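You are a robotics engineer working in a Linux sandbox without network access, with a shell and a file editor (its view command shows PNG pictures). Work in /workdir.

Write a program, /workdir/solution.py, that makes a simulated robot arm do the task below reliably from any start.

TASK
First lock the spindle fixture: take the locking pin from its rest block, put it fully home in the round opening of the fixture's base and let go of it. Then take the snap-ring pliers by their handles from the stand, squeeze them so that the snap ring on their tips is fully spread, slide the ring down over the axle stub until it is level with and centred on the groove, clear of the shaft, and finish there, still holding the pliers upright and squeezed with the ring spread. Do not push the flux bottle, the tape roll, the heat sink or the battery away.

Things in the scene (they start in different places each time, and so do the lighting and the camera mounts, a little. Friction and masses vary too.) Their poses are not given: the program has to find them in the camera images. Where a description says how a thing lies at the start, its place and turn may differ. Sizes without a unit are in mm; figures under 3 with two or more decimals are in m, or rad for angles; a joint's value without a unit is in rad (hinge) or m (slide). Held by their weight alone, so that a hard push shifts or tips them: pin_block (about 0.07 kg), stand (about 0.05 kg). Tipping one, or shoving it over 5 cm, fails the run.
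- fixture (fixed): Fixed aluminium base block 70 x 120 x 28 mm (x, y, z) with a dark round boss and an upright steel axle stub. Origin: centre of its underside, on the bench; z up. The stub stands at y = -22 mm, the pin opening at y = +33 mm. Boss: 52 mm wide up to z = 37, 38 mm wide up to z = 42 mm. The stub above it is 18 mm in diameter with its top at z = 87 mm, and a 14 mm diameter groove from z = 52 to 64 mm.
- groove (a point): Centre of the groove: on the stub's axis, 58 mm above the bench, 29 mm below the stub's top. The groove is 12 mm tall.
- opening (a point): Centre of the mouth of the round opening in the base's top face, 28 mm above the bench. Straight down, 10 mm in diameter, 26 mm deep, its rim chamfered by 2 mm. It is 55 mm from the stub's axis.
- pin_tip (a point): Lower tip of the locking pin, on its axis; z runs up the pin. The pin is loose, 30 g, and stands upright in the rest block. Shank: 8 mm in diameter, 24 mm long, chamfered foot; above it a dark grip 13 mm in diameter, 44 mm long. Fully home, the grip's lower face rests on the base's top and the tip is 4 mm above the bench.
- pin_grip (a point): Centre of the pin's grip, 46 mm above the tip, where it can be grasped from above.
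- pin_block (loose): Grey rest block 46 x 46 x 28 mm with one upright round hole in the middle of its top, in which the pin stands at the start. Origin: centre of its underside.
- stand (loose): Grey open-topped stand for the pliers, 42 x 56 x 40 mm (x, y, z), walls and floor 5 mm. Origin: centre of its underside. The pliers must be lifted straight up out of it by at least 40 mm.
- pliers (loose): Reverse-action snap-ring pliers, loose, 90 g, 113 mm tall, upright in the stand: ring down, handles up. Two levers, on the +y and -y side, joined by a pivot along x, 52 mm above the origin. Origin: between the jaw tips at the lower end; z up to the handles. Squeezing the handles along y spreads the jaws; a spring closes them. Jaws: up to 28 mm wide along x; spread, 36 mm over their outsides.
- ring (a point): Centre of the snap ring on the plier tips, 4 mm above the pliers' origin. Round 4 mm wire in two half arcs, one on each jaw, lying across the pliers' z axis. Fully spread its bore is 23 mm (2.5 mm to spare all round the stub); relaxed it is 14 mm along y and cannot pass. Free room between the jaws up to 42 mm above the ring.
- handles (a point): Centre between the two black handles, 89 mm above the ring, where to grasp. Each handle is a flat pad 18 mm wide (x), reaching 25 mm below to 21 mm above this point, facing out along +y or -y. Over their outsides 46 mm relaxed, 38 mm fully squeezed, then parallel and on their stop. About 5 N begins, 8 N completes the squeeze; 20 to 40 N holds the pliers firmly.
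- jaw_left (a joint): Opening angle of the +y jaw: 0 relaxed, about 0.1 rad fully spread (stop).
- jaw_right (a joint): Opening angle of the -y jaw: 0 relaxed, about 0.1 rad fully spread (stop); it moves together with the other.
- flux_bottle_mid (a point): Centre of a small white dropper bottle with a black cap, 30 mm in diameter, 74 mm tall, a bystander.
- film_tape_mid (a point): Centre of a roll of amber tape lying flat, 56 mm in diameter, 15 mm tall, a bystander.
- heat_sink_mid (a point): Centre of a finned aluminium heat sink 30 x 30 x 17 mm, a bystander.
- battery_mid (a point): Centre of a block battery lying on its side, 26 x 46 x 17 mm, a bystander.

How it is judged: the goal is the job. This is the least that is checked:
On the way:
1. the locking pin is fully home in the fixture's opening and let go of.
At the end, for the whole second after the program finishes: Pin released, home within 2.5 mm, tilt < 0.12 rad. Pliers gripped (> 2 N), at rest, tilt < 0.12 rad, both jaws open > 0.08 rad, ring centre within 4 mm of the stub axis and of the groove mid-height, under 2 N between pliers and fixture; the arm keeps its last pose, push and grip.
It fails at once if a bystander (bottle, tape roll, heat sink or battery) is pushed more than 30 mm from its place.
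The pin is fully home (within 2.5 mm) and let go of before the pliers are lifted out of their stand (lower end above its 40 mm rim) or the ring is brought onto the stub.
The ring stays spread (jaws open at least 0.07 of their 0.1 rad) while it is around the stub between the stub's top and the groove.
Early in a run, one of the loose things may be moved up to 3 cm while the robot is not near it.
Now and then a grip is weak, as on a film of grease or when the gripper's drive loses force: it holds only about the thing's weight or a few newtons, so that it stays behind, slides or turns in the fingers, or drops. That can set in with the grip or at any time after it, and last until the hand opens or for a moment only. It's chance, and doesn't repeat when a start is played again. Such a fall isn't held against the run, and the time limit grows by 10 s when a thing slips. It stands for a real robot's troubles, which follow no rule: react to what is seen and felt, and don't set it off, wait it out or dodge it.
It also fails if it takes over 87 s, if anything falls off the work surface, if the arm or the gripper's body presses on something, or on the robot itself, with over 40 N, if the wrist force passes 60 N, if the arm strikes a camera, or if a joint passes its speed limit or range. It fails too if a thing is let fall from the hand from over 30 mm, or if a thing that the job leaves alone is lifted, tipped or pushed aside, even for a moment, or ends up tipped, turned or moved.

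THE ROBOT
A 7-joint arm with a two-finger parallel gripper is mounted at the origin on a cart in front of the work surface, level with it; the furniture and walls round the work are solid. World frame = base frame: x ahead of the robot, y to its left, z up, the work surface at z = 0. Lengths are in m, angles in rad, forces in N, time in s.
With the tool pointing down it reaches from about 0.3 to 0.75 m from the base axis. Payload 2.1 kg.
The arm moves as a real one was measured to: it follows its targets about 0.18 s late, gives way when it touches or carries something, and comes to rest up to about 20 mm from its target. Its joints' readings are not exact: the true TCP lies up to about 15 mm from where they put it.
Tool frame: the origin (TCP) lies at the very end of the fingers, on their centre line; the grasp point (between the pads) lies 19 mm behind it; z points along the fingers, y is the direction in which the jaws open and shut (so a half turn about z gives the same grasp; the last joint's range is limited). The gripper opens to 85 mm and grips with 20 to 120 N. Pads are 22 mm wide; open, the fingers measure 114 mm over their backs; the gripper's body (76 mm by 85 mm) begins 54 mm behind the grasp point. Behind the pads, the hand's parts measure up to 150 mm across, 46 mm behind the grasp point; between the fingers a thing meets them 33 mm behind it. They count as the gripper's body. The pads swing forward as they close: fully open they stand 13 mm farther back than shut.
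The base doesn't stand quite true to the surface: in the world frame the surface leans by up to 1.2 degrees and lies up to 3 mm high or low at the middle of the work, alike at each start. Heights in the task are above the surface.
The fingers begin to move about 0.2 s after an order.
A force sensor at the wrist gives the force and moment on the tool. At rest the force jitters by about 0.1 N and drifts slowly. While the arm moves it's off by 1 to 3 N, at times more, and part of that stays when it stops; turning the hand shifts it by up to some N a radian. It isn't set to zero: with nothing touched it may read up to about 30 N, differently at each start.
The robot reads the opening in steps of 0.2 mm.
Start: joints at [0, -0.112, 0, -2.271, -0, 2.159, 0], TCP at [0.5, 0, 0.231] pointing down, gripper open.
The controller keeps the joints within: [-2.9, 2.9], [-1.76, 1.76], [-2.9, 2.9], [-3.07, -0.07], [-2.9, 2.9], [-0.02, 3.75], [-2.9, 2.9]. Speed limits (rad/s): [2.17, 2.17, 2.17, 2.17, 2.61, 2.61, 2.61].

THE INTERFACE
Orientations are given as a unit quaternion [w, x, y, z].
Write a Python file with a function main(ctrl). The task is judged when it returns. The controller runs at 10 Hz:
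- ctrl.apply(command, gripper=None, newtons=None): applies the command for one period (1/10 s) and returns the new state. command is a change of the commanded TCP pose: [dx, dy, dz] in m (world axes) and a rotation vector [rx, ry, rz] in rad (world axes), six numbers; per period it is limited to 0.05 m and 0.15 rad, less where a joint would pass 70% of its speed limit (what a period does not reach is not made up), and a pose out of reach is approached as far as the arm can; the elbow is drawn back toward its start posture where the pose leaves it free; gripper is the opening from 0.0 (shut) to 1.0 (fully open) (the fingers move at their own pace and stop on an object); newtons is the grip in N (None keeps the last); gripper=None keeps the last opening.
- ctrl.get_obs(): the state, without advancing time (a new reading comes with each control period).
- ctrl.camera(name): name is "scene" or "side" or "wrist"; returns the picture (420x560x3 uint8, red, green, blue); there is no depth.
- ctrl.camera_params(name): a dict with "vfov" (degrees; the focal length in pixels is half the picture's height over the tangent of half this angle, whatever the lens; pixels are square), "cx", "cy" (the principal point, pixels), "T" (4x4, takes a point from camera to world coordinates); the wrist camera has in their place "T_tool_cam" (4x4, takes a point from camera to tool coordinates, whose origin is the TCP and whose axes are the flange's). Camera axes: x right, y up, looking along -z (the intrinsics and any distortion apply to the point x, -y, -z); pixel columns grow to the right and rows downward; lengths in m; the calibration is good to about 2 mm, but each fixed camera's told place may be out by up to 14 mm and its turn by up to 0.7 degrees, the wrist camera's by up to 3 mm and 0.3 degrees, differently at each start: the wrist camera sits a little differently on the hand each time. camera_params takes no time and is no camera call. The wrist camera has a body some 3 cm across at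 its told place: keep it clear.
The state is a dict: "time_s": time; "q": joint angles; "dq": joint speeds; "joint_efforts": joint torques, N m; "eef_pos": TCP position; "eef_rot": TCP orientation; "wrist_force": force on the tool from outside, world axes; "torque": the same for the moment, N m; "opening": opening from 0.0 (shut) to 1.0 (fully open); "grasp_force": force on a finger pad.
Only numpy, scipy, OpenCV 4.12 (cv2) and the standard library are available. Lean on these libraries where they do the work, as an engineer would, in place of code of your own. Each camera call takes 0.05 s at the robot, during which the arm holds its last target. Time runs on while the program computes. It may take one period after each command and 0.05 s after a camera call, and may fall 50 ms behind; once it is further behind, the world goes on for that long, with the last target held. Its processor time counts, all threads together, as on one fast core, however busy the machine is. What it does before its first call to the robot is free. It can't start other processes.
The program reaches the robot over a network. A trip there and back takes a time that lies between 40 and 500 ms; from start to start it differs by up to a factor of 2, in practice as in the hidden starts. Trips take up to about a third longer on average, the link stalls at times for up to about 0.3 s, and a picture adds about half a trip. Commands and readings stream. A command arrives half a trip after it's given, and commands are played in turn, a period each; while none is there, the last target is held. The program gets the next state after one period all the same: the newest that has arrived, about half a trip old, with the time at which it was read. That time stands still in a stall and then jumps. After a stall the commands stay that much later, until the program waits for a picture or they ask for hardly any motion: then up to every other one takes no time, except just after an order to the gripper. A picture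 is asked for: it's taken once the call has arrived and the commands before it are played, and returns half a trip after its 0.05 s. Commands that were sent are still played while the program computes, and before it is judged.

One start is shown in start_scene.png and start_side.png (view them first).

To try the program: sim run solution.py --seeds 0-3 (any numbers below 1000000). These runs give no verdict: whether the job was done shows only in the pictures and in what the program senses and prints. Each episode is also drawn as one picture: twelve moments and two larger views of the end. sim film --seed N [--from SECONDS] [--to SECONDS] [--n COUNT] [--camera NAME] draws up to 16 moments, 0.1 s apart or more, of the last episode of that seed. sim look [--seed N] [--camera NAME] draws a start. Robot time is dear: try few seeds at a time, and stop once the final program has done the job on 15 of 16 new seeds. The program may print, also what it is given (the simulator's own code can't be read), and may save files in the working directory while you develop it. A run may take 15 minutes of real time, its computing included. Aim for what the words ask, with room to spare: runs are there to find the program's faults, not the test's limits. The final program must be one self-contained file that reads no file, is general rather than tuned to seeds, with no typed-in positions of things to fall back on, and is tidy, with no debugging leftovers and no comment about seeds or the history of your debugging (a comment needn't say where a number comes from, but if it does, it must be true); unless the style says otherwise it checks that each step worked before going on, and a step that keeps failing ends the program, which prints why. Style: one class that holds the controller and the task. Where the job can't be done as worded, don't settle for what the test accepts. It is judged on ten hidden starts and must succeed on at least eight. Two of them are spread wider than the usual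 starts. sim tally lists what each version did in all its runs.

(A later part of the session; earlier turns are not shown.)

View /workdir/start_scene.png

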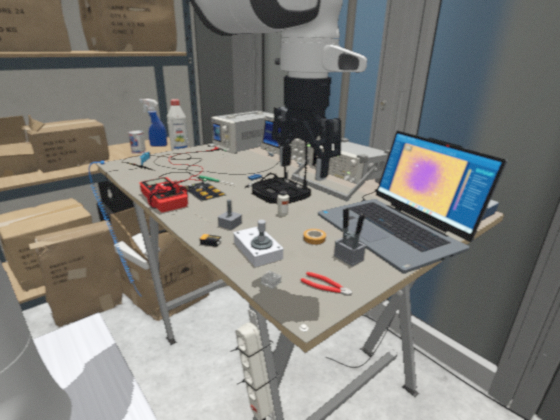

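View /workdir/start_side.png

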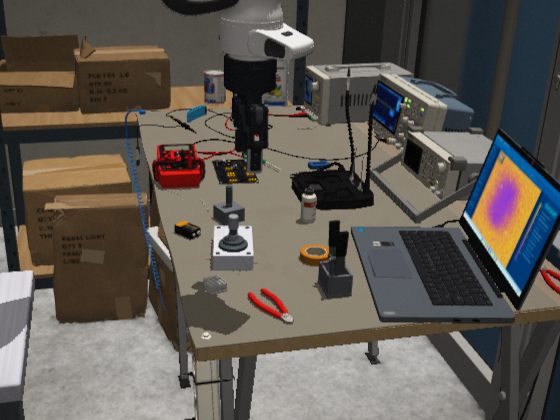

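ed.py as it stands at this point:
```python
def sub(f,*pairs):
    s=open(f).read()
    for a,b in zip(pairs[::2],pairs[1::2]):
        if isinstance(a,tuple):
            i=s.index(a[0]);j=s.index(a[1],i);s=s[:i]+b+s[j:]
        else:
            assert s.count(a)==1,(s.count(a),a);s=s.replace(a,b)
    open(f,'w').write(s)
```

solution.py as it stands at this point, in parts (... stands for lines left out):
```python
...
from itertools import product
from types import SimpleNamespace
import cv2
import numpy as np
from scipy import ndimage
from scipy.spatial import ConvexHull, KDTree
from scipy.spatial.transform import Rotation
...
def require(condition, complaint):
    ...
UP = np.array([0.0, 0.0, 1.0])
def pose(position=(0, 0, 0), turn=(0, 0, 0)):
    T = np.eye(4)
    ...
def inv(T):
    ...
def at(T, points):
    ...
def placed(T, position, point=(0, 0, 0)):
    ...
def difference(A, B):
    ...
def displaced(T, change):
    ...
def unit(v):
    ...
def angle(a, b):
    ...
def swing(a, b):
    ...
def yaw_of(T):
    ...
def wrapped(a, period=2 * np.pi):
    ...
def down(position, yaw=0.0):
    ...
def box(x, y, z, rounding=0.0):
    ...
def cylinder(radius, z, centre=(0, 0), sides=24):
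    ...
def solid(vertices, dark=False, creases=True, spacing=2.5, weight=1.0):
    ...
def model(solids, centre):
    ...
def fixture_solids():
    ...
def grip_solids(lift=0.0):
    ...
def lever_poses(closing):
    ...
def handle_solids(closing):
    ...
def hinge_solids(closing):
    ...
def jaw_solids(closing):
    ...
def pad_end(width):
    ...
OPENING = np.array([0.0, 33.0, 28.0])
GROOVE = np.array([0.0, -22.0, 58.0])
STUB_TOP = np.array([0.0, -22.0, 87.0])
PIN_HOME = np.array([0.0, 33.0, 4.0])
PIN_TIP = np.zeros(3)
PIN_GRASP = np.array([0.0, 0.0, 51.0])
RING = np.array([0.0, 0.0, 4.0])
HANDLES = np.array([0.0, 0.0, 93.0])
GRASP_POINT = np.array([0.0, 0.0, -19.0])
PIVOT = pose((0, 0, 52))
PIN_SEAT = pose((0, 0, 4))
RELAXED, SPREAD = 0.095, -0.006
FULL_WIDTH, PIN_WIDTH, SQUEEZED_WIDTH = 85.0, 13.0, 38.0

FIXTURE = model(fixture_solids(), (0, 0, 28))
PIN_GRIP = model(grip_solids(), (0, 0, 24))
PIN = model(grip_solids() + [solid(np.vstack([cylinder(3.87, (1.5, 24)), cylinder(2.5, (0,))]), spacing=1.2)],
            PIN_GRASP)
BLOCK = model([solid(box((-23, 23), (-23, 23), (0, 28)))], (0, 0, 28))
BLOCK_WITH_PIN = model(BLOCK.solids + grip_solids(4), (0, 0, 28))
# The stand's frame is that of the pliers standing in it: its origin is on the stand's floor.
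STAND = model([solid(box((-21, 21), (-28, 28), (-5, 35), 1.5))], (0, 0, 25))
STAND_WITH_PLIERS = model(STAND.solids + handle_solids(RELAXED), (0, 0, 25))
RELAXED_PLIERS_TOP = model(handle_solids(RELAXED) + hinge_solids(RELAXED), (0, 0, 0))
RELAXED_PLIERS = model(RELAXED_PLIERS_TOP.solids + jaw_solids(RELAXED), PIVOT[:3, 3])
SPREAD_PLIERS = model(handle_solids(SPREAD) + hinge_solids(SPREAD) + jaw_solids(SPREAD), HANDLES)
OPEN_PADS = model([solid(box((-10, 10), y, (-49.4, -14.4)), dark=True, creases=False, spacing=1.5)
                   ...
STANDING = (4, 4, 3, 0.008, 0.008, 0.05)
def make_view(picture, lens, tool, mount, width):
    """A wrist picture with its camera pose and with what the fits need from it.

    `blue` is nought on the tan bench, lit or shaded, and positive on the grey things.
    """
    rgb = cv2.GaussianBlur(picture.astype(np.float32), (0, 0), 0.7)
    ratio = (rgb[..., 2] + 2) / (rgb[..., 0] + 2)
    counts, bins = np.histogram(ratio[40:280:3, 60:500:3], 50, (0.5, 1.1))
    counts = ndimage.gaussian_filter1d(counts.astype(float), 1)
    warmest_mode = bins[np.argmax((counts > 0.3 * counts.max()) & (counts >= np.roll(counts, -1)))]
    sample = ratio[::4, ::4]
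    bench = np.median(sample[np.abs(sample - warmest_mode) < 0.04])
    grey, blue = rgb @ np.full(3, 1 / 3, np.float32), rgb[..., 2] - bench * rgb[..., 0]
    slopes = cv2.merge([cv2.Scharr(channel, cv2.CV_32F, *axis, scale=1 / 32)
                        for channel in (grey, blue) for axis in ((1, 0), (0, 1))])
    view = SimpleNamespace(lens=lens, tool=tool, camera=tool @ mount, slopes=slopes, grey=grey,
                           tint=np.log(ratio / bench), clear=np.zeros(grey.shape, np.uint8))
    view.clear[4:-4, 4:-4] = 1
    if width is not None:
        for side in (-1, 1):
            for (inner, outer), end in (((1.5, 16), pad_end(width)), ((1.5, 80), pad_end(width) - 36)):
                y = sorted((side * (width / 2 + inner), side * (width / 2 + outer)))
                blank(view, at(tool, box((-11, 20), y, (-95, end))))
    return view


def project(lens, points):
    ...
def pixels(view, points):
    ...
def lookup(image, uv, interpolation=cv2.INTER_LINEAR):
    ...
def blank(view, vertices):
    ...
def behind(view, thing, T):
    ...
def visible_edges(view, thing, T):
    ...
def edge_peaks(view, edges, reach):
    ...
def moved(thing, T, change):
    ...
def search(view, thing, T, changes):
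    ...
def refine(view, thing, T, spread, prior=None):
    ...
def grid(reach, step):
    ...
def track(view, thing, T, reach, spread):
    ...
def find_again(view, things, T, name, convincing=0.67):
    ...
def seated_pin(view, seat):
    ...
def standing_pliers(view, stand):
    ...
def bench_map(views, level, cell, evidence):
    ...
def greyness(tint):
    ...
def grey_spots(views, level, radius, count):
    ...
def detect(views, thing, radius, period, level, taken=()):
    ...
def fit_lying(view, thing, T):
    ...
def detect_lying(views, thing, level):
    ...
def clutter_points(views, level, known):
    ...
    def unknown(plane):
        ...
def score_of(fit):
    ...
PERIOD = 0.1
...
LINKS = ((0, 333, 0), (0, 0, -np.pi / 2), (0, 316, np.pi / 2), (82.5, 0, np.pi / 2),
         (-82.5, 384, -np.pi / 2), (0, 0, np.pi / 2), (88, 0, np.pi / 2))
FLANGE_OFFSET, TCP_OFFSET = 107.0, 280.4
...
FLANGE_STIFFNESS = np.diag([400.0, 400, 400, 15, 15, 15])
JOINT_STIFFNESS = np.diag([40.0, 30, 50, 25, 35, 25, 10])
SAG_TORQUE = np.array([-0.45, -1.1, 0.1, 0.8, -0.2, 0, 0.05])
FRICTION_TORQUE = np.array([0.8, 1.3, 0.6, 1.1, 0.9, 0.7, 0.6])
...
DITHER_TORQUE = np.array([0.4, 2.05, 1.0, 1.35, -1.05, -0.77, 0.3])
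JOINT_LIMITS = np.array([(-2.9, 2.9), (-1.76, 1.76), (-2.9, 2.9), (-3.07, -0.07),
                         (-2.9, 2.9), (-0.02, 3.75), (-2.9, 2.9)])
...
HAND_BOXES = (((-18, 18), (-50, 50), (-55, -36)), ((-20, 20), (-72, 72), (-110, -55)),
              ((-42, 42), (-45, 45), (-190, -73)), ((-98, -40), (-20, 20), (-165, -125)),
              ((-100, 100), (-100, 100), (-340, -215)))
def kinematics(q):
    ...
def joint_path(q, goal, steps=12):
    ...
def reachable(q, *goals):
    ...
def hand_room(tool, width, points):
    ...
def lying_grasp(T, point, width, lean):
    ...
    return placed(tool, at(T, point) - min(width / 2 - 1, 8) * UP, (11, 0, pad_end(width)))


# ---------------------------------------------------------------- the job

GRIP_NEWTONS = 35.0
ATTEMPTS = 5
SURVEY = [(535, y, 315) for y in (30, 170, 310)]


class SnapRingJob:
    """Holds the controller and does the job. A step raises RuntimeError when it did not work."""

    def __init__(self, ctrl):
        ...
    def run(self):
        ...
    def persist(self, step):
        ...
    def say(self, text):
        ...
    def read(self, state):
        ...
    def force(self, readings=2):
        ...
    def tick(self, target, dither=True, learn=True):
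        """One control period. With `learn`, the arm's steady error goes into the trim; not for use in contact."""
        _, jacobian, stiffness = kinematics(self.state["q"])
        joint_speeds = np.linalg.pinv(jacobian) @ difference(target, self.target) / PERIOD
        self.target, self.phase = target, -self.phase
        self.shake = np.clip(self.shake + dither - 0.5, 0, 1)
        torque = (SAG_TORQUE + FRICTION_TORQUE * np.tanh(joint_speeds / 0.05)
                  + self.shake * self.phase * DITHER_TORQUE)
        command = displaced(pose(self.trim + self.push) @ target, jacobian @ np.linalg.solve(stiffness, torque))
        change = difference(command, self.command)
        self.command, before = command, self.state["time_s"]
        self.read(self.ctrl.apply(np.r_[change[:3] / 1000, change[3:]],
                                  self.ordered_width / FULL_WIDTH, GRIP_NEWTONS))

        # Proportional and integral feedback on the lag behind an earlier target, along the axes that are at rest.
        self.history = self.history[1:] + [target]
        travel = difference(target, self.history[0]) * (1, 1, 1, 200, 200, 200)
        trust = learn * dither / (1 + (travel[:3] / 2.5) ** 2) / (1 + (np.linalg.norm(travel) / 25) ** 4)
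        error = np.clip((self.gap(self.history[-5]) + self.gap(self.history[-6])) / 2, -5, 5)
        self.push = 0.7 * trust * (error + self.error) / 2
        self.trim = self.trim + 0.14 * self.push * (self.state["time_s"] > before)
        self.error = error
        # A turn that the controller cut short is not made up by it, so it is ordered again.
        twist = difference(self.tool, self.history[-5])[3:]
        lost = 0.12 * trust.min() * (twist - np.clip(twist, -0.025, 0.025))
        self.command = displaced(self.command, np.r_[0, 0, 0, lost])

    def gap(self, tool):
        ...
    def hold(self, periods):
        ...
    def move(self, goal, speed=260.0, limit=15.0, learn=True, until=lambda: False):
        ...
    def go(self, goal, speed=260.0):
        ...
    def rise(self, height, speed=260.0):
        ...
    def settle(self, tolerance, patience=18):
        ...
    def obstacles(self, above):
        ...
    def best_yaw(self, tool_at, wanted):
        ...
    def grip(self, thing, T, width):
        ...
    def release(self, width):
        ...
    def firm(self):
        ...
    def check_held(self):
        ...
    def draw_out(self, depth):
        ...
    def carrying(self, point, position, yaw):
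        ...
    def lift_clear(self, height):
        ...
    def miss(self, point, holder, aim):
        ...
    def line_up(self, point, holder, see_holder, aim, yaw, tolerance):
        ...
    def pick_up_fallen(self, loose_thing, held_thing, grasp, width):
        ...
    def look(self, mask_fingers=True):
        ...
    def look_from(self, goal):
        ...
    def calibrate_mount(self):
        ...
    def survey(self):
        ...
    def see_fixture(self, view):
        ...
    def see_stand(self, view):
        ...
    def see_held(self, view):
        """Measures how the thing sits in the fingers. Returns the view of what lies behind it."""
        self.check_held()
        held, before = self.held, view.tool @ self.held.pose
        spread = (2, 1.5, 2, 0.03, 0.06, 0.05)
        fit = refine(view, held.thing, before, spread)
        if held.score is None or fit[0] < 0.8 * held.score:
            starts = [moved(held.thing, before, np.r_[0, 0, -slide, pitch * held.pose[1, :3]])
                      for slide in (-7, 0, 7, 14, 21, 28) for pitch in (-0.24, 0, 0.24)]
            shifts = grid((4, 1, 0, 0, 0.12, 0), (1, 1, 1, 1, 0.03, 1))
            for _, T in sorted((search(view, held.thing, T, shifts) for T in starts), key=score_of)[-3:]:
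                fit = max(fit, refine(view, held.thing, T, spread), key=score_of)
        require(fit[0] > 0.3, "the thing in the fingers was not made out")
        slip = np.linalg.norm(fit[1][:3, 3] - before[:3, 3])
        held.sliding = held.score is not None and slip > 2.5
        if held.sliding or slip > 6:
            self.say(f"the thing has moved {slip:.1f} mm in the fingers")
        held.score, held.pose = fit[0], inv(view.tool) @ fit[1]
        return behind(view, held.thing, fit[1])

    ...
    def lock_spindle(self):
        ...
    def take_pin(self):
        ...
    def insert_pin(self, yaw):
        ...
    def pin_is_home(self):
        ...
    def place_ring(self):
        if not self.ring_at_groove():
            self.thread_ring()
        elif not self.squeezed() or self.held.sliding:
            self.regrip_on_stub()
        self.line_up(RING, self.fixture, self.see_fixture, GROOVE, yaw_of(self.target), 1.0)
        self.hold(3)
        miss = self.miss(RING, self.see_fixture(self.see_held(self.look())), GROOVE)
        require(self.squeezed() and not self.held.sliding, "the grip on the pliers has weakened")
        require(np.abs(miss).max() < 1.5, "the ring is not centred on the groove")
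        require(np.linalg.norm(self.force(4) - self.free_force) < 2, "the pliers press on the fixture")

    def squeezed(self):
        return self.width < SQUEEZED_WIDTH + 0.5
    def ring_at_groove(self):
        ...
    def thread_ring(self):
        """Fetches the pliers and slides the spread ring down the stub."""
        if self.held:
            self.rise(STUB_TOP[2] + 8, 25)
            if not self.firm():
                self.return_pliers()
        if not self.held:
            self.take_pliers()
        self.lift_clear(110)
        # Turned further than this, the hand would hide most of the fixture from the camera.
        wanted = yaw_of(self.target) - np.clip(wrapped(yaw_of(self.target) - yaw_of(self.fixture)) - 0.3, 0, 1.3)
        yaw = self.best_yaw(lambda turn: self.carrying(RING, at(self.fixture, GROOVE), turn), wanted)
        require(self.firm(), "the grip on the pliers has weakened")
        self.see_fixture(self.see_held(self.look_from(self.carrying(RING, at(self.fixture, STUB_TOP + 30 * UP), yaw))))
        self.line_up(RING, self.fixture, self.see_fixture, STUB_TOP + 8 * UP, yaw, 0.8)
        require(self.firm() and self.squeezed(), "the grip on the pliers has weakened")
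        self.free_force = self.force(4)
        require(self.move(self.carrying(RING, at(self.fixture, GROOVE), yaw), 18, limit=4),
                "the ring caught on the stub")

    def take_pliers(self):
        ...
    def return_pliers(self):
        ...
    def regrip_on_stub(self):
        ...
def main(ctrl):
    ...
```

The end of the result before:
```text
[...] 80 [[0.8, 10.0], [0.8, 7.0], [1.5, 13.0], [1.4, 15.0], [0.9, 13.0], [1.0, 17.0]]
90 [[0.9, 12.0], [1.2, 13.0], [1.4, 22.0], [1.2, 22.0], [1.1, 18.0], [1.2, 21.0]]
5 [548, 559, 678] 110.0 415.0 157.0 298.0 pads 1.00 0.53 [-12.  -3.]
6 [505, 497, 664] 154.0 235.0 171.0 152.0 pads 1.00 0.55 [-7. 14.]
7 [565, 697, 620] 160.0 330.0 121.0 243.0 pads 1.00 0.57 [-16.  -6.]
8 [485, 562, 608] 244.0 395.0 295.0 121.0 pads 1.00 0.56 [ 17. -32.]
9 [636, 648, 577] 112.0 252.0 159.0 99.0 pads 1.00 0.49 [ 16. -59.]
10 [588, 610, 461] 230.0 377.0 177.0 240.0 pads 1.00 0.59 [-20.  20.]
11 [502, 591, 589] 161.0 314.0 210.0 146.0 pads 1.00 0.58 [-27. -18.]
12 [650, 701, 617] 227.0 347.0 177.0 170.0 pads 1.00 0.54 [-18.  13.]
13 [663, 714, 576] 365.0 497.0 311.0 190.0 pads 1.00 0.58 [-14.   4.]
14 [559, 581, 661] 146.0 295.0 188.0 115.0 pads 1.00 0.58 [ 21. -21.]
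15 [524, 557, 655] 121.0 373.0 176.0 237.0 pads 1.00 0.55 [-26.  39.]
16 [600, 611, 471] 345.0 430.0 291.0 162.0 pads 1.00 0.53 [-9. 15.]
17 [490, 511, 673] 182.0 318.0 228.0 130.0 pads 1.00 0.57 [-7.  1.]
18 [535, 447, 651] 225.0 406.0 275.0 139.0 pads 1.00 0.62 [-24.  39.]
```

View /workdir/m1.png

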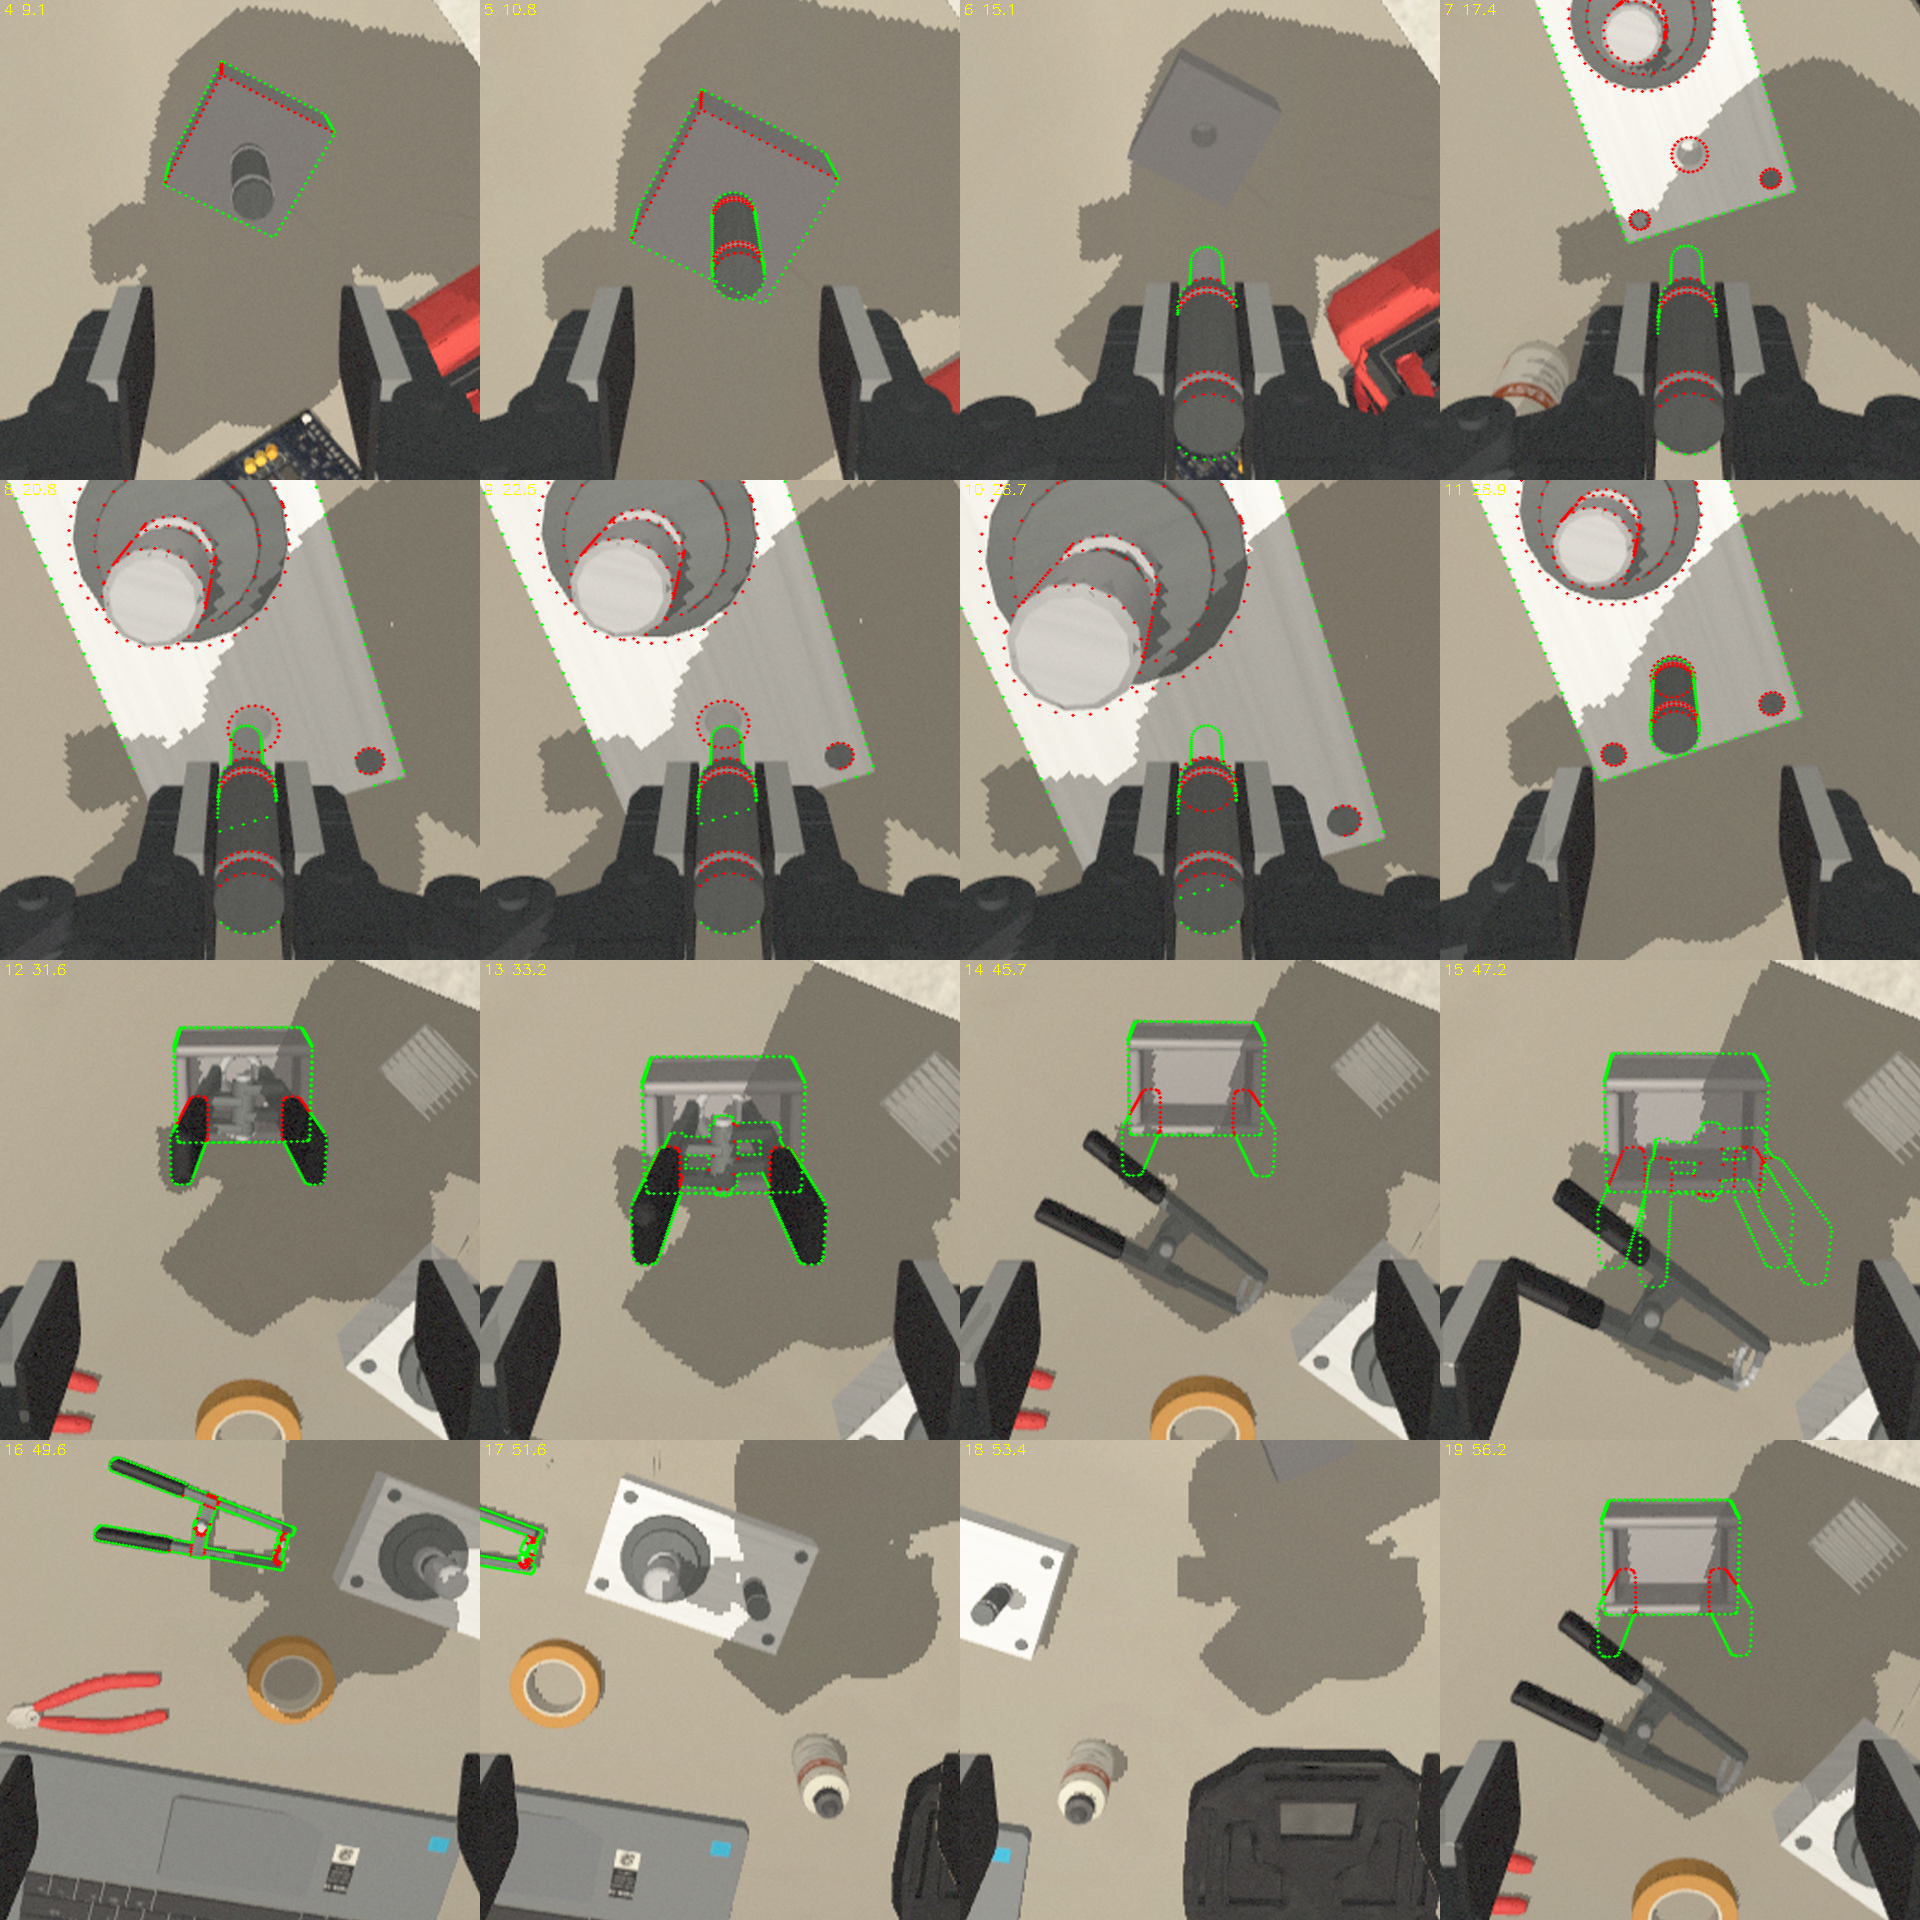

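```bash
cd /workdir; python3 - <<'E'
from ed import sub
sub('part2.py','''            for _, T in sorted((search(view, held.thing, T, shifts) for T in starts), key=score_of)[-3:]:
                fit = max(fit, refine(view, held.thing, T, spread), key=score_of)
''','''            tries = sorted((search(view, held.thing, T, shifts) for T in starts), key=score_of)
            slipped = max((refine(view, held.thing, T, spread) for _, T in tries[-3:]), key=score_of)
            if slipped[0] > fit[0] + 0.05:
                fit = slipped
''','''"the pliers press on the fixture")
''','''"the pliers press on the fixture")
        self.say(f"the ring is {np.linalg.norm(miss[:2]):.1f} mm off the stub's axis "
                 f"and {miss[2]:+.1f} mm from the groove's mid-height")
''','''        self.history = self.history[1:] + [target]
''','''        self.history = self.history[1:] + [self.target]
''','difference(target, self.history[0])','difference(self.target, self.history[0])',
'''
        # Proportional and integral feedback on the lag behind an earlier target, along the axes that are at rest.
''','''        self.feed_back(learn and dither, fresh=self.state["time_s"] > before)

    def feed_back(self, active, fresh):
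        """Proportional (push) and integral (trim) feedback on the delayed target, along the axes at rest."""
''','trust = learn * dither /','trust = active /','self.push * (self.state["time_s"] > before)','self.push * fresh',
'''        self.see_fixture(self.see_held(self.look_from(self.carrying(RING, at(self.fixture, STUB_TOP + 30 * UP), yaw))))
''','''        view = self.look_from(self.carrying(RING, at(self.fixture, STUB_TOP + 30 * UP), yaw))
        self.see_fixture(self.see_held(view))
''','SURVEY = [','# TCP positions from which the wrist camera sees the whole reachable part of the bench.\nSURVEY = [')
sub('part2.py','sees the whole reachable part of the bench','looks over the work area')
sub('part1.py','slopes=slopes, grey=grey,','slopes=slopes,','FIXTURE = model(','# The pin and the pliers are modelled a little slimmer than they are said to be, as the camera sees them.\nFIXTURE = model(')
E
cat part1.py part2.py > solution.py; awk 'length>120' solution.py; wc -l solution.py; sed -n '/^# -* the job/,$p' solution.py
```

```bash
cd /workdir; sim run solution.py --seeds 100-107
```

```text
1042 solution.py
# ---------------------------------------------------------------- the job

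GRIP_NEWTONS = 35.0
ATTEMPTS = 5
# TCP positions from which the wrist camera looks over the work area.
SURVEY = [(535, y, 315) for y in (30, 170, 310)]


class SnapRingJob:
    """Holds the controller and does the job. A step raises RuntimeError when it did not work."""

    def __init__(self, ctrl):
        self.ctrl = ctrl
        params = ctrl.camera_params("wrist")
        self.lens = SimpleNamespace(focal=210 / np.tan(np.radians(params["vfov"]) / 2),
                                    centre=np.array([params["cx"], params["cy"]]))
        self.mount = np.array(params["T_tool_cam"]) @ np.diag([1.0, -1, -1, 1])
        self.mount[:3, 3] *= 1000
        self.forces = []
        self.read(ctrl.get_obs())
        self.target = self.command = self.tool
        self.history = [self.tool] * 8
        self.trim = self.push = self.error = np.zeros(3)
        self.phase, self.shake = 1, 0.0
        self.ordered_width = FULL_WIDTH
        self.fixture = self.block = self.stand = None
        self.clutter = np.empty((0, 3))
        self.held = None
        self.free_force = self.force()
        self.skew, self.seen_from = np.zeros(3), self.tool

    def run(self):
        try:
            for step in (self.survey, self.lock_spindle, self.place_ring):
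                self.persist(step)
            self.say("done: the pin is home and the spread ring is held at the groove")
        except RuntimeError as error:
            self.say(f"stopped: {error}")
            self.hold(3)

    def persist(self, step):
        for _ in range(ATTEMPTS):
            try:
                return step()
            except RuntimeError as error:
                reason = f"{step.__name__}: {error}"
                self.say(reason)
        raise RuntimeError(f"{ATTEMPTS} attempts failed at {reason}")

    def say(self, text):
        print(f"[{self.state['time_s']:5.1f} s] {text}")

    # ------------------------------------------------------------ motion

    def read(self, state):
        self.state = state
        w, x, y, z = state["eef_rot"]
        self.tool = pose(1000 * np.asarray(state["eef_pos"]), Rotation.from_quat([x, y, z, w]).as_rotvec())
        self.width = FULL_WIDTH * state["opening"]
        self.forces = self.forces[-3:] + [np.asarray(state["wrist_force"])]

    def force(self, readings=2):
        return np.mean(self.forces[-readings:], 0)

    def tick(self, target, dither=True, learn=True):
        """One control period. With `learn`, the arm's steady error goes into the trim; not for use in contact."""
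        _, jacobian, stiffness = kinematics(self.state["q"])
        joint_speeds = np.linalg.pinv(jacobian) @ difference(target, self.target) / PERIOD
        self.target, self.phase = target, -self.phase
        self.shake = np.clip(self.shake + dither - 0.5, 0, 1)
        torque = (SAG_TORQUE + FRICTION_TORQUE * np.tanh(joint_speeds / 0.05)
                  + self.shake * self.phase * DITHER_TORQUE)
        command = displaced(pose(self.trim + self.push) @ target, jacobian @ np.linalg.solve(stiffness, torque))
        change = difference(command, self.command)
        self.command, before = command, self.state["time_s"]
        self.read(self.ctrl.apply(np.r_[change[:3] / 1000, change[3:]],
                                  self.ordered_width / FULL_WIDTH, GRIP_NEWTONS))
        self.feed_back(learn and dither, fresh=self.state["time_s"] > before)

    def feed_back(self, active, fresh):
        """Proportional (push) and integral (trim) feedback on the delayed target, along the axes at rest."""
        self.history = self.history[1:] + [self.target]
        travel = difference(self.target, self.history[0]) * (1, 1, 1, 200, 200, 200)
        trust = active / (1 + (travel[:3] / 2.5) ** 2) / (1 + (np.linalg.norm(travel) / 25) ** 4)
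        error = np.clip((self.gap(self.history[-5]) + self.gap(self.history[-6])) / 2, -5, 5)
        self.push = 0.7 * trust * (error + self.error) / 2
        self.trim = self.trim + 0.14 * self.push * fresh
        self.error = error
        # A turn that the controller cut short is not made up by it, so it is ordered again.
        twist = difference(self.tool, self.history[-5])[3:]
        lost = 0.12 * trust.min() * (twist - np.clip(twist, -0.025, 0.025))
        self.command = displaced(self.command, np.r_[0, 0, 0, lost])

    def gap(self, tool):
        """From the working point (the held thing's lower end, else the grasp point) to its place at `tool`."""
        point = self.held.pose[:3, 3] if self.held else GRASP_POINT
        return at(tool, point) - at(self.tool, point)

    def hold(self, periods):
        for _ in range(periods):
            self.tick(self.target, dither=False)

    def move(self, goal, speed=260.0, limit=15.0, learn=True, until=lambda: False):
        """A smooth straight move. It returns False, cut short, on `until` or on a force change over `limit`."""
        start, rest = self.target, self.force(4)
        path = difference(goal, start)
        distance, turn = np.linalg.norm(path[:3]), np.linalg.norm(path[3:])
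        joint_travel = 8 * np.abs(np.diff(joint_path(self.state["q"], goal, 8), axis=0)).max() if turn > 0.2 else 0
        briskness = 100 if self.held and not self.firm() else 250
        duration = max(distance / speed, np.sqrt(distance / briskness), turn / 0.85, joint_travel / 1.0)
        periods = max(1, int(np.ceil(duration / PERIOD)))
        slow = distance + 300 * turn < 8 * periods
        for u in np.arange(1, periods + 1) / periods:
            self.tick(displaced(start, path * u * u * (3 - 2 * u)), slow, learn)
            self.check_held()
            if until() or np.linalg.norm(self.force() - rest) > limit + 4 * turn:
                return False
        return True

    def go(self, goal, speed=260.0):
        """A move that is meant to touch nothing."""
        start = self.target
        if not self.move(goal, speed):
            self.move(start, speed, limit=np.inf)
            raise RuntimeError("the hand ran into something")

    def rise(self, height, speed=260.0):
        """Lifts the TCP, or the lower end of what it holds, straight up to a height above the bench."""
        lowest = self.target @ self.held.pose if self.held else self.target
        lift = self.fixture[2, 3] + height - lowest[2, 3]
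        if lift > 5:
            require(self.move(pose(lift * UP) @ self.target, speed, limit=30), "the hand is caught on something")

    def settle(self, tolerance, patience=18):
        """Waits until the working point rests within `tolerance` of its target."""
        near, last = 0, self.gap(self.target)
        for _ in range(patience):
            self.tick(self.target)
            self.check_held()
            gap = self.gap(self.target)
            error, last = np.linalg.norm(gap + last) / 2, gap
            near = near + 1 if error < tolerance else 0
            if near == 2:
                break

    def obstacles(self, above):
        """Points of the things around that are more than this high."""
        points = np.vstack([at(self.fixture, FIXTURE.edges[::3, :3]), at(self.block, BLOCK.edges[::2, :3]),
                            at(self.stand, STAND_WITH_PLIERS.edges[::6, :3]), self.clutter])
        return points[points[:, 2] > self.fixture[2, 3] + above]

    def best_yaw(self, tool_at, wanted):
        """A turn near `wanted` at which the arm reaches `tool_at(turn)` and the hand has room there."""
        points = self.obstacles(above=45)
        options = [(yaw, hand_room(tool_at(yaw), 40, points)) for yaw in np.linspace(-2, 2, 41)]
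        options.sort(key=lambda option: 3 * wrapped(option[0] - wanted) ** 2 + option[0] ** 2 - min(option[1], 25))
        for yaw, room in options:
            if room > 0 and reachable(self.state["q"], pose(100 * UP) @ tool_at(yaw), tool_at(yaw)):
                return yaw
        raise RuntimeError("there is no room for the hand")

    # ------------------------------------------------------------ holding

    def grip(self, thing, T, width):
        """Closes the fingers on a thing of this width whose pose is T."""
        self.ordered_width = 0.0
        for _ in range(14):
            self.tick(self.target, learn=False)
            if abs(self.width - width) < 3 and self.state["grasp_force"] > 0.8 * GRIP_NEWTONS:
                self.held = SimpleNamespace(thing=thing, width=width, pose=inv(self.tool) @ T,
                                            score=None, sliding=False)
                return
        found = f"{self.width:.1f} mm, {self.state['grasp_force']:.1f} N"
        self.release(width + 28)
        raise RuntimeError(f"the grip is not right ({found})")

    def release(self, width):
        self.held, self.ordered_width = None, width
        for _ in range(20):
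            self.tick(self.target, learn=False)
            if self.width > width - 4:
                return
        raise RuntimeError("the fingers did not open")

    def firm(self):
        return self.state["grasp_force"] > 0.8 * GRIP_NEWTONS and not self.held.sliding

    def check_held(self):
        if self.held and self.width < self.held.width - 7:
            self.held = None
            raise RuntimeError("the thing slipped out of the fingers")

    def draw_out(self, depth):
        """Lifts the held thing out of its holder. If the grip weakens while it is still in, sets it down again."""
        seat = self.target
        if not self.move(pose((depth + 8) * UP) @ seat, 40, limit=8,
                         until=lambda: not self.firm() and self.target[2, 3] - seat[2, 3] < depth - 3):
            self.move(seat, 60, learn=False)
            self.hold(3)
            self.release(self.held.width + 28)
            raise RuntimeError("the grip weakened or the thing stuck, so it was set down again")

    def carrying(self, point, position, yaw):
        """The tool pose that holds the thing square to the bench, with its `point` at a `position` just seen."""
        tool = down((0, 0, 0), yaw)
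        tool = swing((tool @ self.held.pose)[:3, 2], self.fixture[:3, 2]) @ tool
        tool = placed(tool, position, at(self.held.pose, point))
        return pose(self.skew * (tool[2, 3] - self.seen_from[2, 3])) @ tool

    def lift_clear(self, height):
        """Raises the held thing's lower end to a height, allowing for any slip in the fingers."""
        self.rise(height)
        self.see_held(self.look())
        self.rise(height)

    def miss(self, point, holder, aim):
        """Where a point of the held thing is from a point of a holder, in the holder's axes."""
        return at(inv(holder) @ self.tool @ self.held.pose, point) - aim

    def line_up(self, point, holder, see_holder, aim, yaw, tolerance):
        """Brings a point of the held thing to a point of a holder, until a picture confirms it."""
        for _ in range(4):
            require(self.move(self.carrying(point, at(holder, aim), yaw), 90, limit=8),
                    "the thing touched something on the way")
            self.settle(0.6 * tolerance)
            holder = see_holder(self.see_held(self.look()))
            if np.linalg.norm(self.miss(point, holder, aim) * (1, 1, 0.6 * self.firm())) < tolerance:
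                return
        raise RuntimeError("the thing could not be lined up")

    def pick_up_fallen(self, loose_thing, held_thing, grasp, width):
        """Finds a thing lying on the bench and grips it at a slant, so that the hand can turn it upright."""
        self.rise(150)
        self.ordered_width = FULL_WIDTH
        views = [self.look_from(down(position)) for position in SURVEY]
        known = [(FIXTURE, self.fixture), (BLOCK, self.block), (STAND_WITH_PLIERS, self.stand)]
        rest = views
        for thing, T in known:
            rest = [behind(view, thing, T) for view in rest]
        score, T = detect_lying(rest, loose_thing, self.fixture[2, 3])
        require(score > 0.35, "the fallen thing was not found lying free on the bench")
        self.clutter = clutter_points(views, self.fixture[2, 3], [*known, (loose_thing, T)])

        self.ordered_width = width + 24
        for lean in np.radians([45, 35]):
            tool = lying_grasp(T, grasp, width, lean)
            above = pose(130 * UP) @ tool
            if hand_room(tool, self.ordered_width, self.obstacles(0)) > 2 and reachable(self.state["q"], above, tool):
                break
        else:
            raise RuntimeError("the fallen thing cannot be reached")
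        self.go(above)
        for height in (70, 20):
            view = self.look_from(pose(height * UP) @ lying_grasp(T, grasp, width, lean))
            score, T = fit_lying(view, loose_thing, T)
            require(score > 0.3, "the fallen thing is not where it was seen")
        self.go(lying_grasp(T, grasp, width, lean), 30)
        self.settle(1.0, patience=8)
        self.grip(held_thing, T, width)

    # ------------------------------------------------------------ looking

    def look(self, mask_fingers=True):
        self.hold(2)
        picture = self.ctrl.camera("wrist")
        self.read(self.ctrl.get_obs())
        self.history = self.history[3:] + self.history[-1:] * 3
        self.seen_from = self.tool
        return make_view(picture, self.lens, self.tool, self.mount, self.width if mask_fingers else None)

    def look_from(self, goal):
        self.go(goal)
        self.settle(4.0, patience=8)
        return self.look()

    def calibrate_mount(self):
        """Corrects the camera's place on the hand by where it sees the open pads."""
        view = self.look(mask_fingers=False)
        score, pads = track(view, OPEN_PADS, view.tool, 5, (2, 2, 2, 0.003, 0.003, 0.003))
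        if score > 0.4:
            self.mount = inv(pads) @ view.camera

    def survey(self):
        self.calibrate_mount()
        views = [self.look_from(down(position)) for position in SURVEY]
        score, self.fixture = detect(views, FIXTURE, 45, 2 * np.pi, 5.0)
        require(score > 0.45, "the fixture was not found")
        level = self.fixture[2, 3]
        score, self.stand = detect(views, STAND_WITH_PLIERS, 26, np.pi, level + 5, [self.fixture])
        require(score > 0.5, "the pliers were not found")
        score, self.block = detect(views, BLOCK_WITH_PIN, 25, np.pi / 2, level, [self.fixture, self.stand])
        require(score > 0.5, "the pin was not found")

    def see_fixture(self, view):
        self.fixture = find_again(view, [FIXTURE], self.fixture, "the fixture", convincing=0.5)
        return self.fixture

    def see_stand(self, view):
        self.stand = find_again(view, [STAND_WITH_PLIERS, STAND], self.stand, "the stand")
        return self.stand

    def see_held(self, view):
        """Measures how the thing sits in the fingers. Returns the view of what lies behind it."""
        self.check_held()
        held, before = self.held, view.tool @ self.held.pose
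        spread = (2, 1.5, 2, 0.03, 0.06, 0.05)
        fit = refine(view, held.thing, before, spread)
        if held.score is None or fit[0] < 0.8 * held.score:
            starts = [moved(held.thing, before, np.r_[0, 0, -slide, pitch * held.pose[1, :3]])
                      for slide in (-7, 0, 7, 14, 21, 28) for pitch in (-0.24, 0, 0.24)]
            shifts = grid((4, 1, 0, 0, 0.12, 0), (1, 1, 1, 1, 0.03, 1))
            tries = sorted((search(view, held.thing, T, shifts) for T in starts), key=score_of)
            slipped = max((refine(view, held.thing, T, spread) for _, T in tries[-3:]), key=score_of)
            if slipped[0] > fit[0] + 0.05:
                fit = slipped
        require(fit[0] > 0.3, "the thing in the fingers was not made out")
        slip = np.linalg.norm(fit[1][:3, 3] - before[:3, 3])
        held.sliding = held.score is not None and slip > 2.5
        if held.sliding or slip > 6:
            self.say(f"the thing has moved {slip:.1f} mm in the fingers")
        held.score, held.pose = fit[0], inv(view.tool) @ fit[1]
        return behind(view, held.thing, fit[1])

    # ------------------------------------------------------------ the pin

    def lock_spindle(self):
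        if not self.held:
            over_opening = np.linalg.norm((self.tool[:3, 3] - at(self.fixture, OPENING + 50 * UP)) / (1, 1, 4)) < 25
            if over_opening and self.pin_is_home():
                return
            self.take_pin()
        self.lift_clear(133)
        yaw = self.best_yaw(lambda turn: self.carrying(PIN_TIP, at(self.fixture, PIN_HOME), turn),
                            yaw_of(self.fixture) + np.pi / 2)
        high = self.look_from(self.carrying(PIN_TIP, at(self.fixture, OPENING + 105 * UP), yaw))
        opening = at(self.see_fixture(self.see_held(high)), OPENING)
        self.line_up(PIN_TIP, self.fixture, self.see_fixture, OPENING + 7 * UP, yaw, 1.2)
        # Errors in the joints' readings make a fixed thing seem to shift sideways as the hand comes down.
        shift = (at(self.fixture, OPENING) - opening) * (1, 1, 0)
        self.skew = np.clip(shift / (self.tool[2, 3] - high.tool[2, 3]), -0.03, 0.03)
        self.insert_pin(yaw)
        self.release(36)
        require(self.pin_is_home(), "the pin is not home")

    def take_pin(self):
        self.ordered_width = 40.0
        self.rise(150)
        for height in (150, 92):
            yaw = self.best_yaw(lambda turn: down(at(self.block, 36 * UP), turn), yaw_of(self.fixture) + np.pi / 2)
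            view = self.look_from(down(at(self.block, height * UP), yaw))
            self.block = find_again(view, [BLOCK], self.block, "the pin's block")
        pin = seated_pin(view, self.block @ PIN_SEAT)
        if pin is None:
            return self.pick_up_fallen(PIN, PIN, PIN_GRASP, PIN_WIDTH)
        self.go(placed(down((0, 0, 0), yaw), at(pin, PIN_GRASP), GRASP_POINT), 70)
        self.settle(1.0)
        self.grip(PIN, pin @ pose(turn=(yaw - yaw_of(pin)) * UP), PIN_WIDTH)
        self.draw_out(24)

    def insert_pin(self, yaw):
        """Lowers the pin into the opening and presses lightly until its grip rests on the base."""
        rest = self.force(4)
        self.move(self.carrying(PIN_TIP, at(self.fixture, PIN_HOME), yaw), 20, limit=14, learn=False)
        for _ in range(22):
            if self.force(4)[2] - rest[2] > 3.5:
                break
            self.tick(pose(-0.6 * UP) @ self.target, learn=False)
        self.move(pose((self.tool[2, 3] - self.target[2, 3] - 2) * UP) @ self.target, learn=False)
        short = self.miss(PIN_TIP, self.see_fixture(self.see_held(self.look())), PIN_HOME)[2]
        # Once most of the shank is in, the pin drops home by itself; that is checked after letting go.
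        require(short < 8, f"the pin stopped {short:.1f} mm short of home")

    def pin_is_home(self):
        self.ordered_width = 40.0
        self.rise(100, 120)
        view = self.look_from(down(at(self.fixture, OPENING + 75 * UP), yaw_of(self.target)))
        self.see_fixture(behind(view, PIN_GRIP, self.fixture @ pose(PIN_HOME)))
        pin = seated_pin(view, self.fixture @ pose(PIN_HOME))
        if pin is None or (inv(self.fixture) @ pin)[2, 3] > PIN_HOME[2] + 2:
            return False
        self.say("the pin is home and let go of")
        return True

    # ------------------------------------------------------------ the ring

    def place_ring(self):
        if not self.ring_at_groove():
            self.thread_ring()
        elif not self.squeezed() or self.held.sliding:
            self.regrip_on_stub()
        self.line_up(RING, self.fixture, self.see_fixture, GROOVE, yaw_of(self.target), 1.0)
        self.hold(3)
        miss = self.miss(RING, self.see_fixture(self.see_held(self.look())), GROOVE)
        require(self.squeezed() and not self.held.sliding, "the grip on the pliers has weakened")
        require(np.abs(miss).max() < 1.5, "the ring is not centred on the groove")
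        require(np.linalg.norm(self.force(4) - self.free_force) < 2, "the pliers press on the fixture")
        self.say(f"the ring is {np.linalg.norm(miss[:2]):.1f} mm off the stub's axis "
                 f"and {miss[2]:+.1f} mm from the groove's mid-height")

    def squeezed(self):
        return self.width < SQUEEZED_WIDTH + 0.5

    def ring_at_groove(self):
        """Whether the ring is round the stub and no higher than the groove."""
        if not self.held:
            return False
        miss = self.miss(RING, self.fixture, GROOVE)
        return np.linalg.norm(miss[:2]) < 8 and miss[2] < 6

    def thread_ring(self):
        """Fetches the pliers and slides the spread ring down the stub."""
        if self.held:
            self.rise(STUB_TOP[2] + 8, 25)
            if not self.firm():
                self.return_pliers()
        if not self.held:
            self.take_pliers()
        self.lift_clear(110)
        # Turned further than this, the hand would hide most of the fixture from the camera.
        wanted = yaw_of(self.target) - np.clip(wrapped(yaw_of(self.target) - yaw_of(self.fixture)) - 0.3, 0, 1.3)
        yaw = self.best_yaw(lambda turn: self.carrying(RING, at(self.fixture, GROOVE), turn), wanted)
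        require(self.firm(), "the grip on the pliers has weakened")
        view = self.look_from(self.carrying(RING, at(self.fixture, STUB_TOP + 30 * UP), yaw))
        self.see_fixture(self.see_held(view))
        self.line_up(RING, self.fixture, self.see_fixture, STUB_TOP + 8 * UP, yaw, 0.8)
        require(self.firm() and self.squeezed(), "the grip on the pliers has weakened")
        self.free_force = self.force(4)
        require(self.move(self.carrying(RING, at(self.fixture, GROOVE), yaw), 18, limit=4),
                "the ring caught on the stub")

    def take_pliers(self):
        self.ordered_width = 70.0
        self.rise(150)
        for height in (185, 135):
            yaw = wrapped(yaw_of(self.stand), np.pi)
            view = self.look_from(down(at(self.stand, height * UP), yaw))
            self.see_stand(view)
        pliers = standing_pliers(view, self.stand)
        if pliers is None:
            return self.pick_up_fallen(RELAXED_PLIERS, SPREAD_PLIERS, HANDLES, SQUEEZED_WIDTH)
        tool = swing(UP, pliers[:3, 2]) @ down((0, 0, 0), yaw + wrapped(yaw_of(pliers) - yaw, np.pi))
        self.go(placed(tool, at(pliers, HANDLES), GRASP_POINT), 70)
        self.settle(1.0)
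        self.grip(SPREAD_PLIERS, pliers, SQUEEZED_WIDTH)
        self.draw_out(35)

    def return_pliers(self):
        """Stands the pliers back in their stand, so that they can be gripped afresh."""
        self.lift_clear(100)
        yaw = wrapped(yaw_of(self.stand), np.pi)
        view = self.look_from(self.carrying(RING, at(self.stand, 100 * UP), yaw))
        self.line_up(RING, self.see_stand(self.see_held(view)), self.see_stand, 48 * UP, yaw, 1.6)
        self.move(self.carrying(RING, at(self.stand, RING), yaw), 35, limit=5, learn=False)
        self.see_held(self.look())
        require(self.miss(RING, self.stand, RING)[2] < 12, "the pliers did not go back into their stand")
        self.release(70)

    def regrip_on_stub(self):
        """Rests the pliers on the fixture, with the ring no higher than the groove, and grips them afresh."""
        self.move(self.carrying(RING, at(self.fixture, GROOVE - 12 * UP), yaw_of(self.target)), 15, 4, learn=False)
        self.see_held(self.look())
        pliers = self.tool @ self.held.pose
        self.release(60)
        self.go(placed(self.target, at(pliers, HANDLES), GRASP_POINT), 40)
        self.settle(1.5, patience=8)
        self.grip(SPREAD_PLIERS, pliers, SQUEEZED_WIDTH)
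        self.see_fixture(self.see_held(self.look()))


def main(ctrl):
    SnapRingJob(ctrl).run()
```

```text
seed 100: ran (53.01 s, 1.26 s of it while the program computed)
  peaks (forces smoothed over 0.04 s; joint_speed as a share of its limit): {'wrist_N': 5.33, 'joint_speed': 0.56}
  printed:
    [ 31.2 s] the pin is home and let go of
    [ 51.6 s] the ring is 0.6 mm off the stub's axis and -0.2 mm from the groove's mid-height
    [ 51.6 s] done: the pin is home and the spread ring is held at the groove
seed 101: ran (50.73 s, 0.99 s of it while the program computed)
  peaks (forces smoothed over 0.04 s; joint_speed as a share of its limit): {'wrist_N': 5.78, 'joint_speed': 0.44}
  printed:
    [ 30.1 s] the pin is home and let go of
    [ 49.3 s] the ring is 0.7 mm off the stub's axis and -0.3 mm from the groove's mid-height
    [ 49.3 s] done: the pin is home and the spread ring is held at the groove
seed 102: ran (46.89 s, 1.57 s of it while the program computed)
  peaks (forces smoothed over 0.04 s; joint_speed as a share of its limit): {'wrist_N': 5.69, 'joint_speed': 0.44}
  printed:
    [ 28.3 s] the pin is home and let go of
    [ 45.5 s] the ring is 1.2 mm off the stub's axis and -0.0 mm from the groove's mid-height
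    [ 45.5 s] done: the pin is home and the spread ring is held at the groove
seed 103: ran (51.14 s, 0.85 s of it while the program computed)
  peaks (forces smoothed over 0.04 s; joint_speed as a share of its limit): {'wrist_N': 5.16, 'joint_speed': 0.52}
  printed:
    [ 29.2 s] the pin is home and let go of
    [ 49.7 s] the ring is 0.7 mm off the stub's axis and +0.1 mm from the groove's mid-height
    [ 49.7 s] done: the pin is home and the spread ring is held at the groove
seed 104: ran (51.86 s, 1.38 s of it while the program computed)
  peaks (forces smoothed over 0.04 s; joint_speed as a share of its limit): {'wrist_N': 5.6, 'joint_speed': 0.53}
  printed:
    [ 30.9 s] the pin is home and let go of
    [ 50.5 s] the ring is 0.3 mm off the stub's axis and -0.5 mm from the groove's mid-height
    [ 50.5 s] done: the pin is home and the spread ring is held at the groove
seed 105: ran (47.02 s, 0.97 s of it while the program computed)
  peaks (forces smoothed over 0.04 s; joint_speed as a share of its limit): {'wrist_N': 7.09, 'joint_speed': 0.51}
  printed:
    [ 28.3 s] the pin is home and let go of
    [ 45.6 s] the ring is 1.4 mm off the stub's axis and +0.2 mm from the groove's mid-height
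    [ 45.6 s] done: the pin is home and the spread ring is held at the groove
seed 106: ran (52.18 s, 1.29 s of it while the program computed)
  peaks (forces smoothed over 0.04 s; joint_speed as a share of its limit): {'wrist_N': 5.88, 'joint_speed': 0.55}
  printed:
    [ 29.8 s] the pin is home and let go of
    [ 50.8 s] the ring is 0.4 mm off the stub's axis and +0.2 mm from the groove's mid-height
    [ 50.8 s] done: the pin is home and the spread ring is held at the groove
seed 107: ran (49.23 s, 1.02 s of it while the program computed)
  peaks (forces smoothed over 0.04 s; joint_speed as a share of its limit): {'wrist_N': 5.17, 'joint_speed': 0.43}
  printed:
    [ 28.1 s] the pin is home and let go of
    [ 47.9 s] the ring is 1.1 mm off the stub's axis and +0.4 mm from the groove's mid-height
    [ 47.9 s] done: the pin is home and the spread ring is held at the groove
seed 100 drawn, picture: /workdir/pics/film_47_100.png
seed 101 drawn, picture: /workdir/pics/film_47_101.png
seed 102 drawn, picture: /workdir/pics/film_47_102.png
seed 103 drawn, picture: /workdir/pics/film_47_103.png
seed 104 drawn, picture: /workdir/pics/film_47_104.png
seed 105 drawn, picture: /workdir/pics/film_47_105.png
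seed 106 drawn, picture: /workdir/pics/film_47_106.png
seed 107 drawn, picture: /workdir/pics/film_47_107.png
8 run
```

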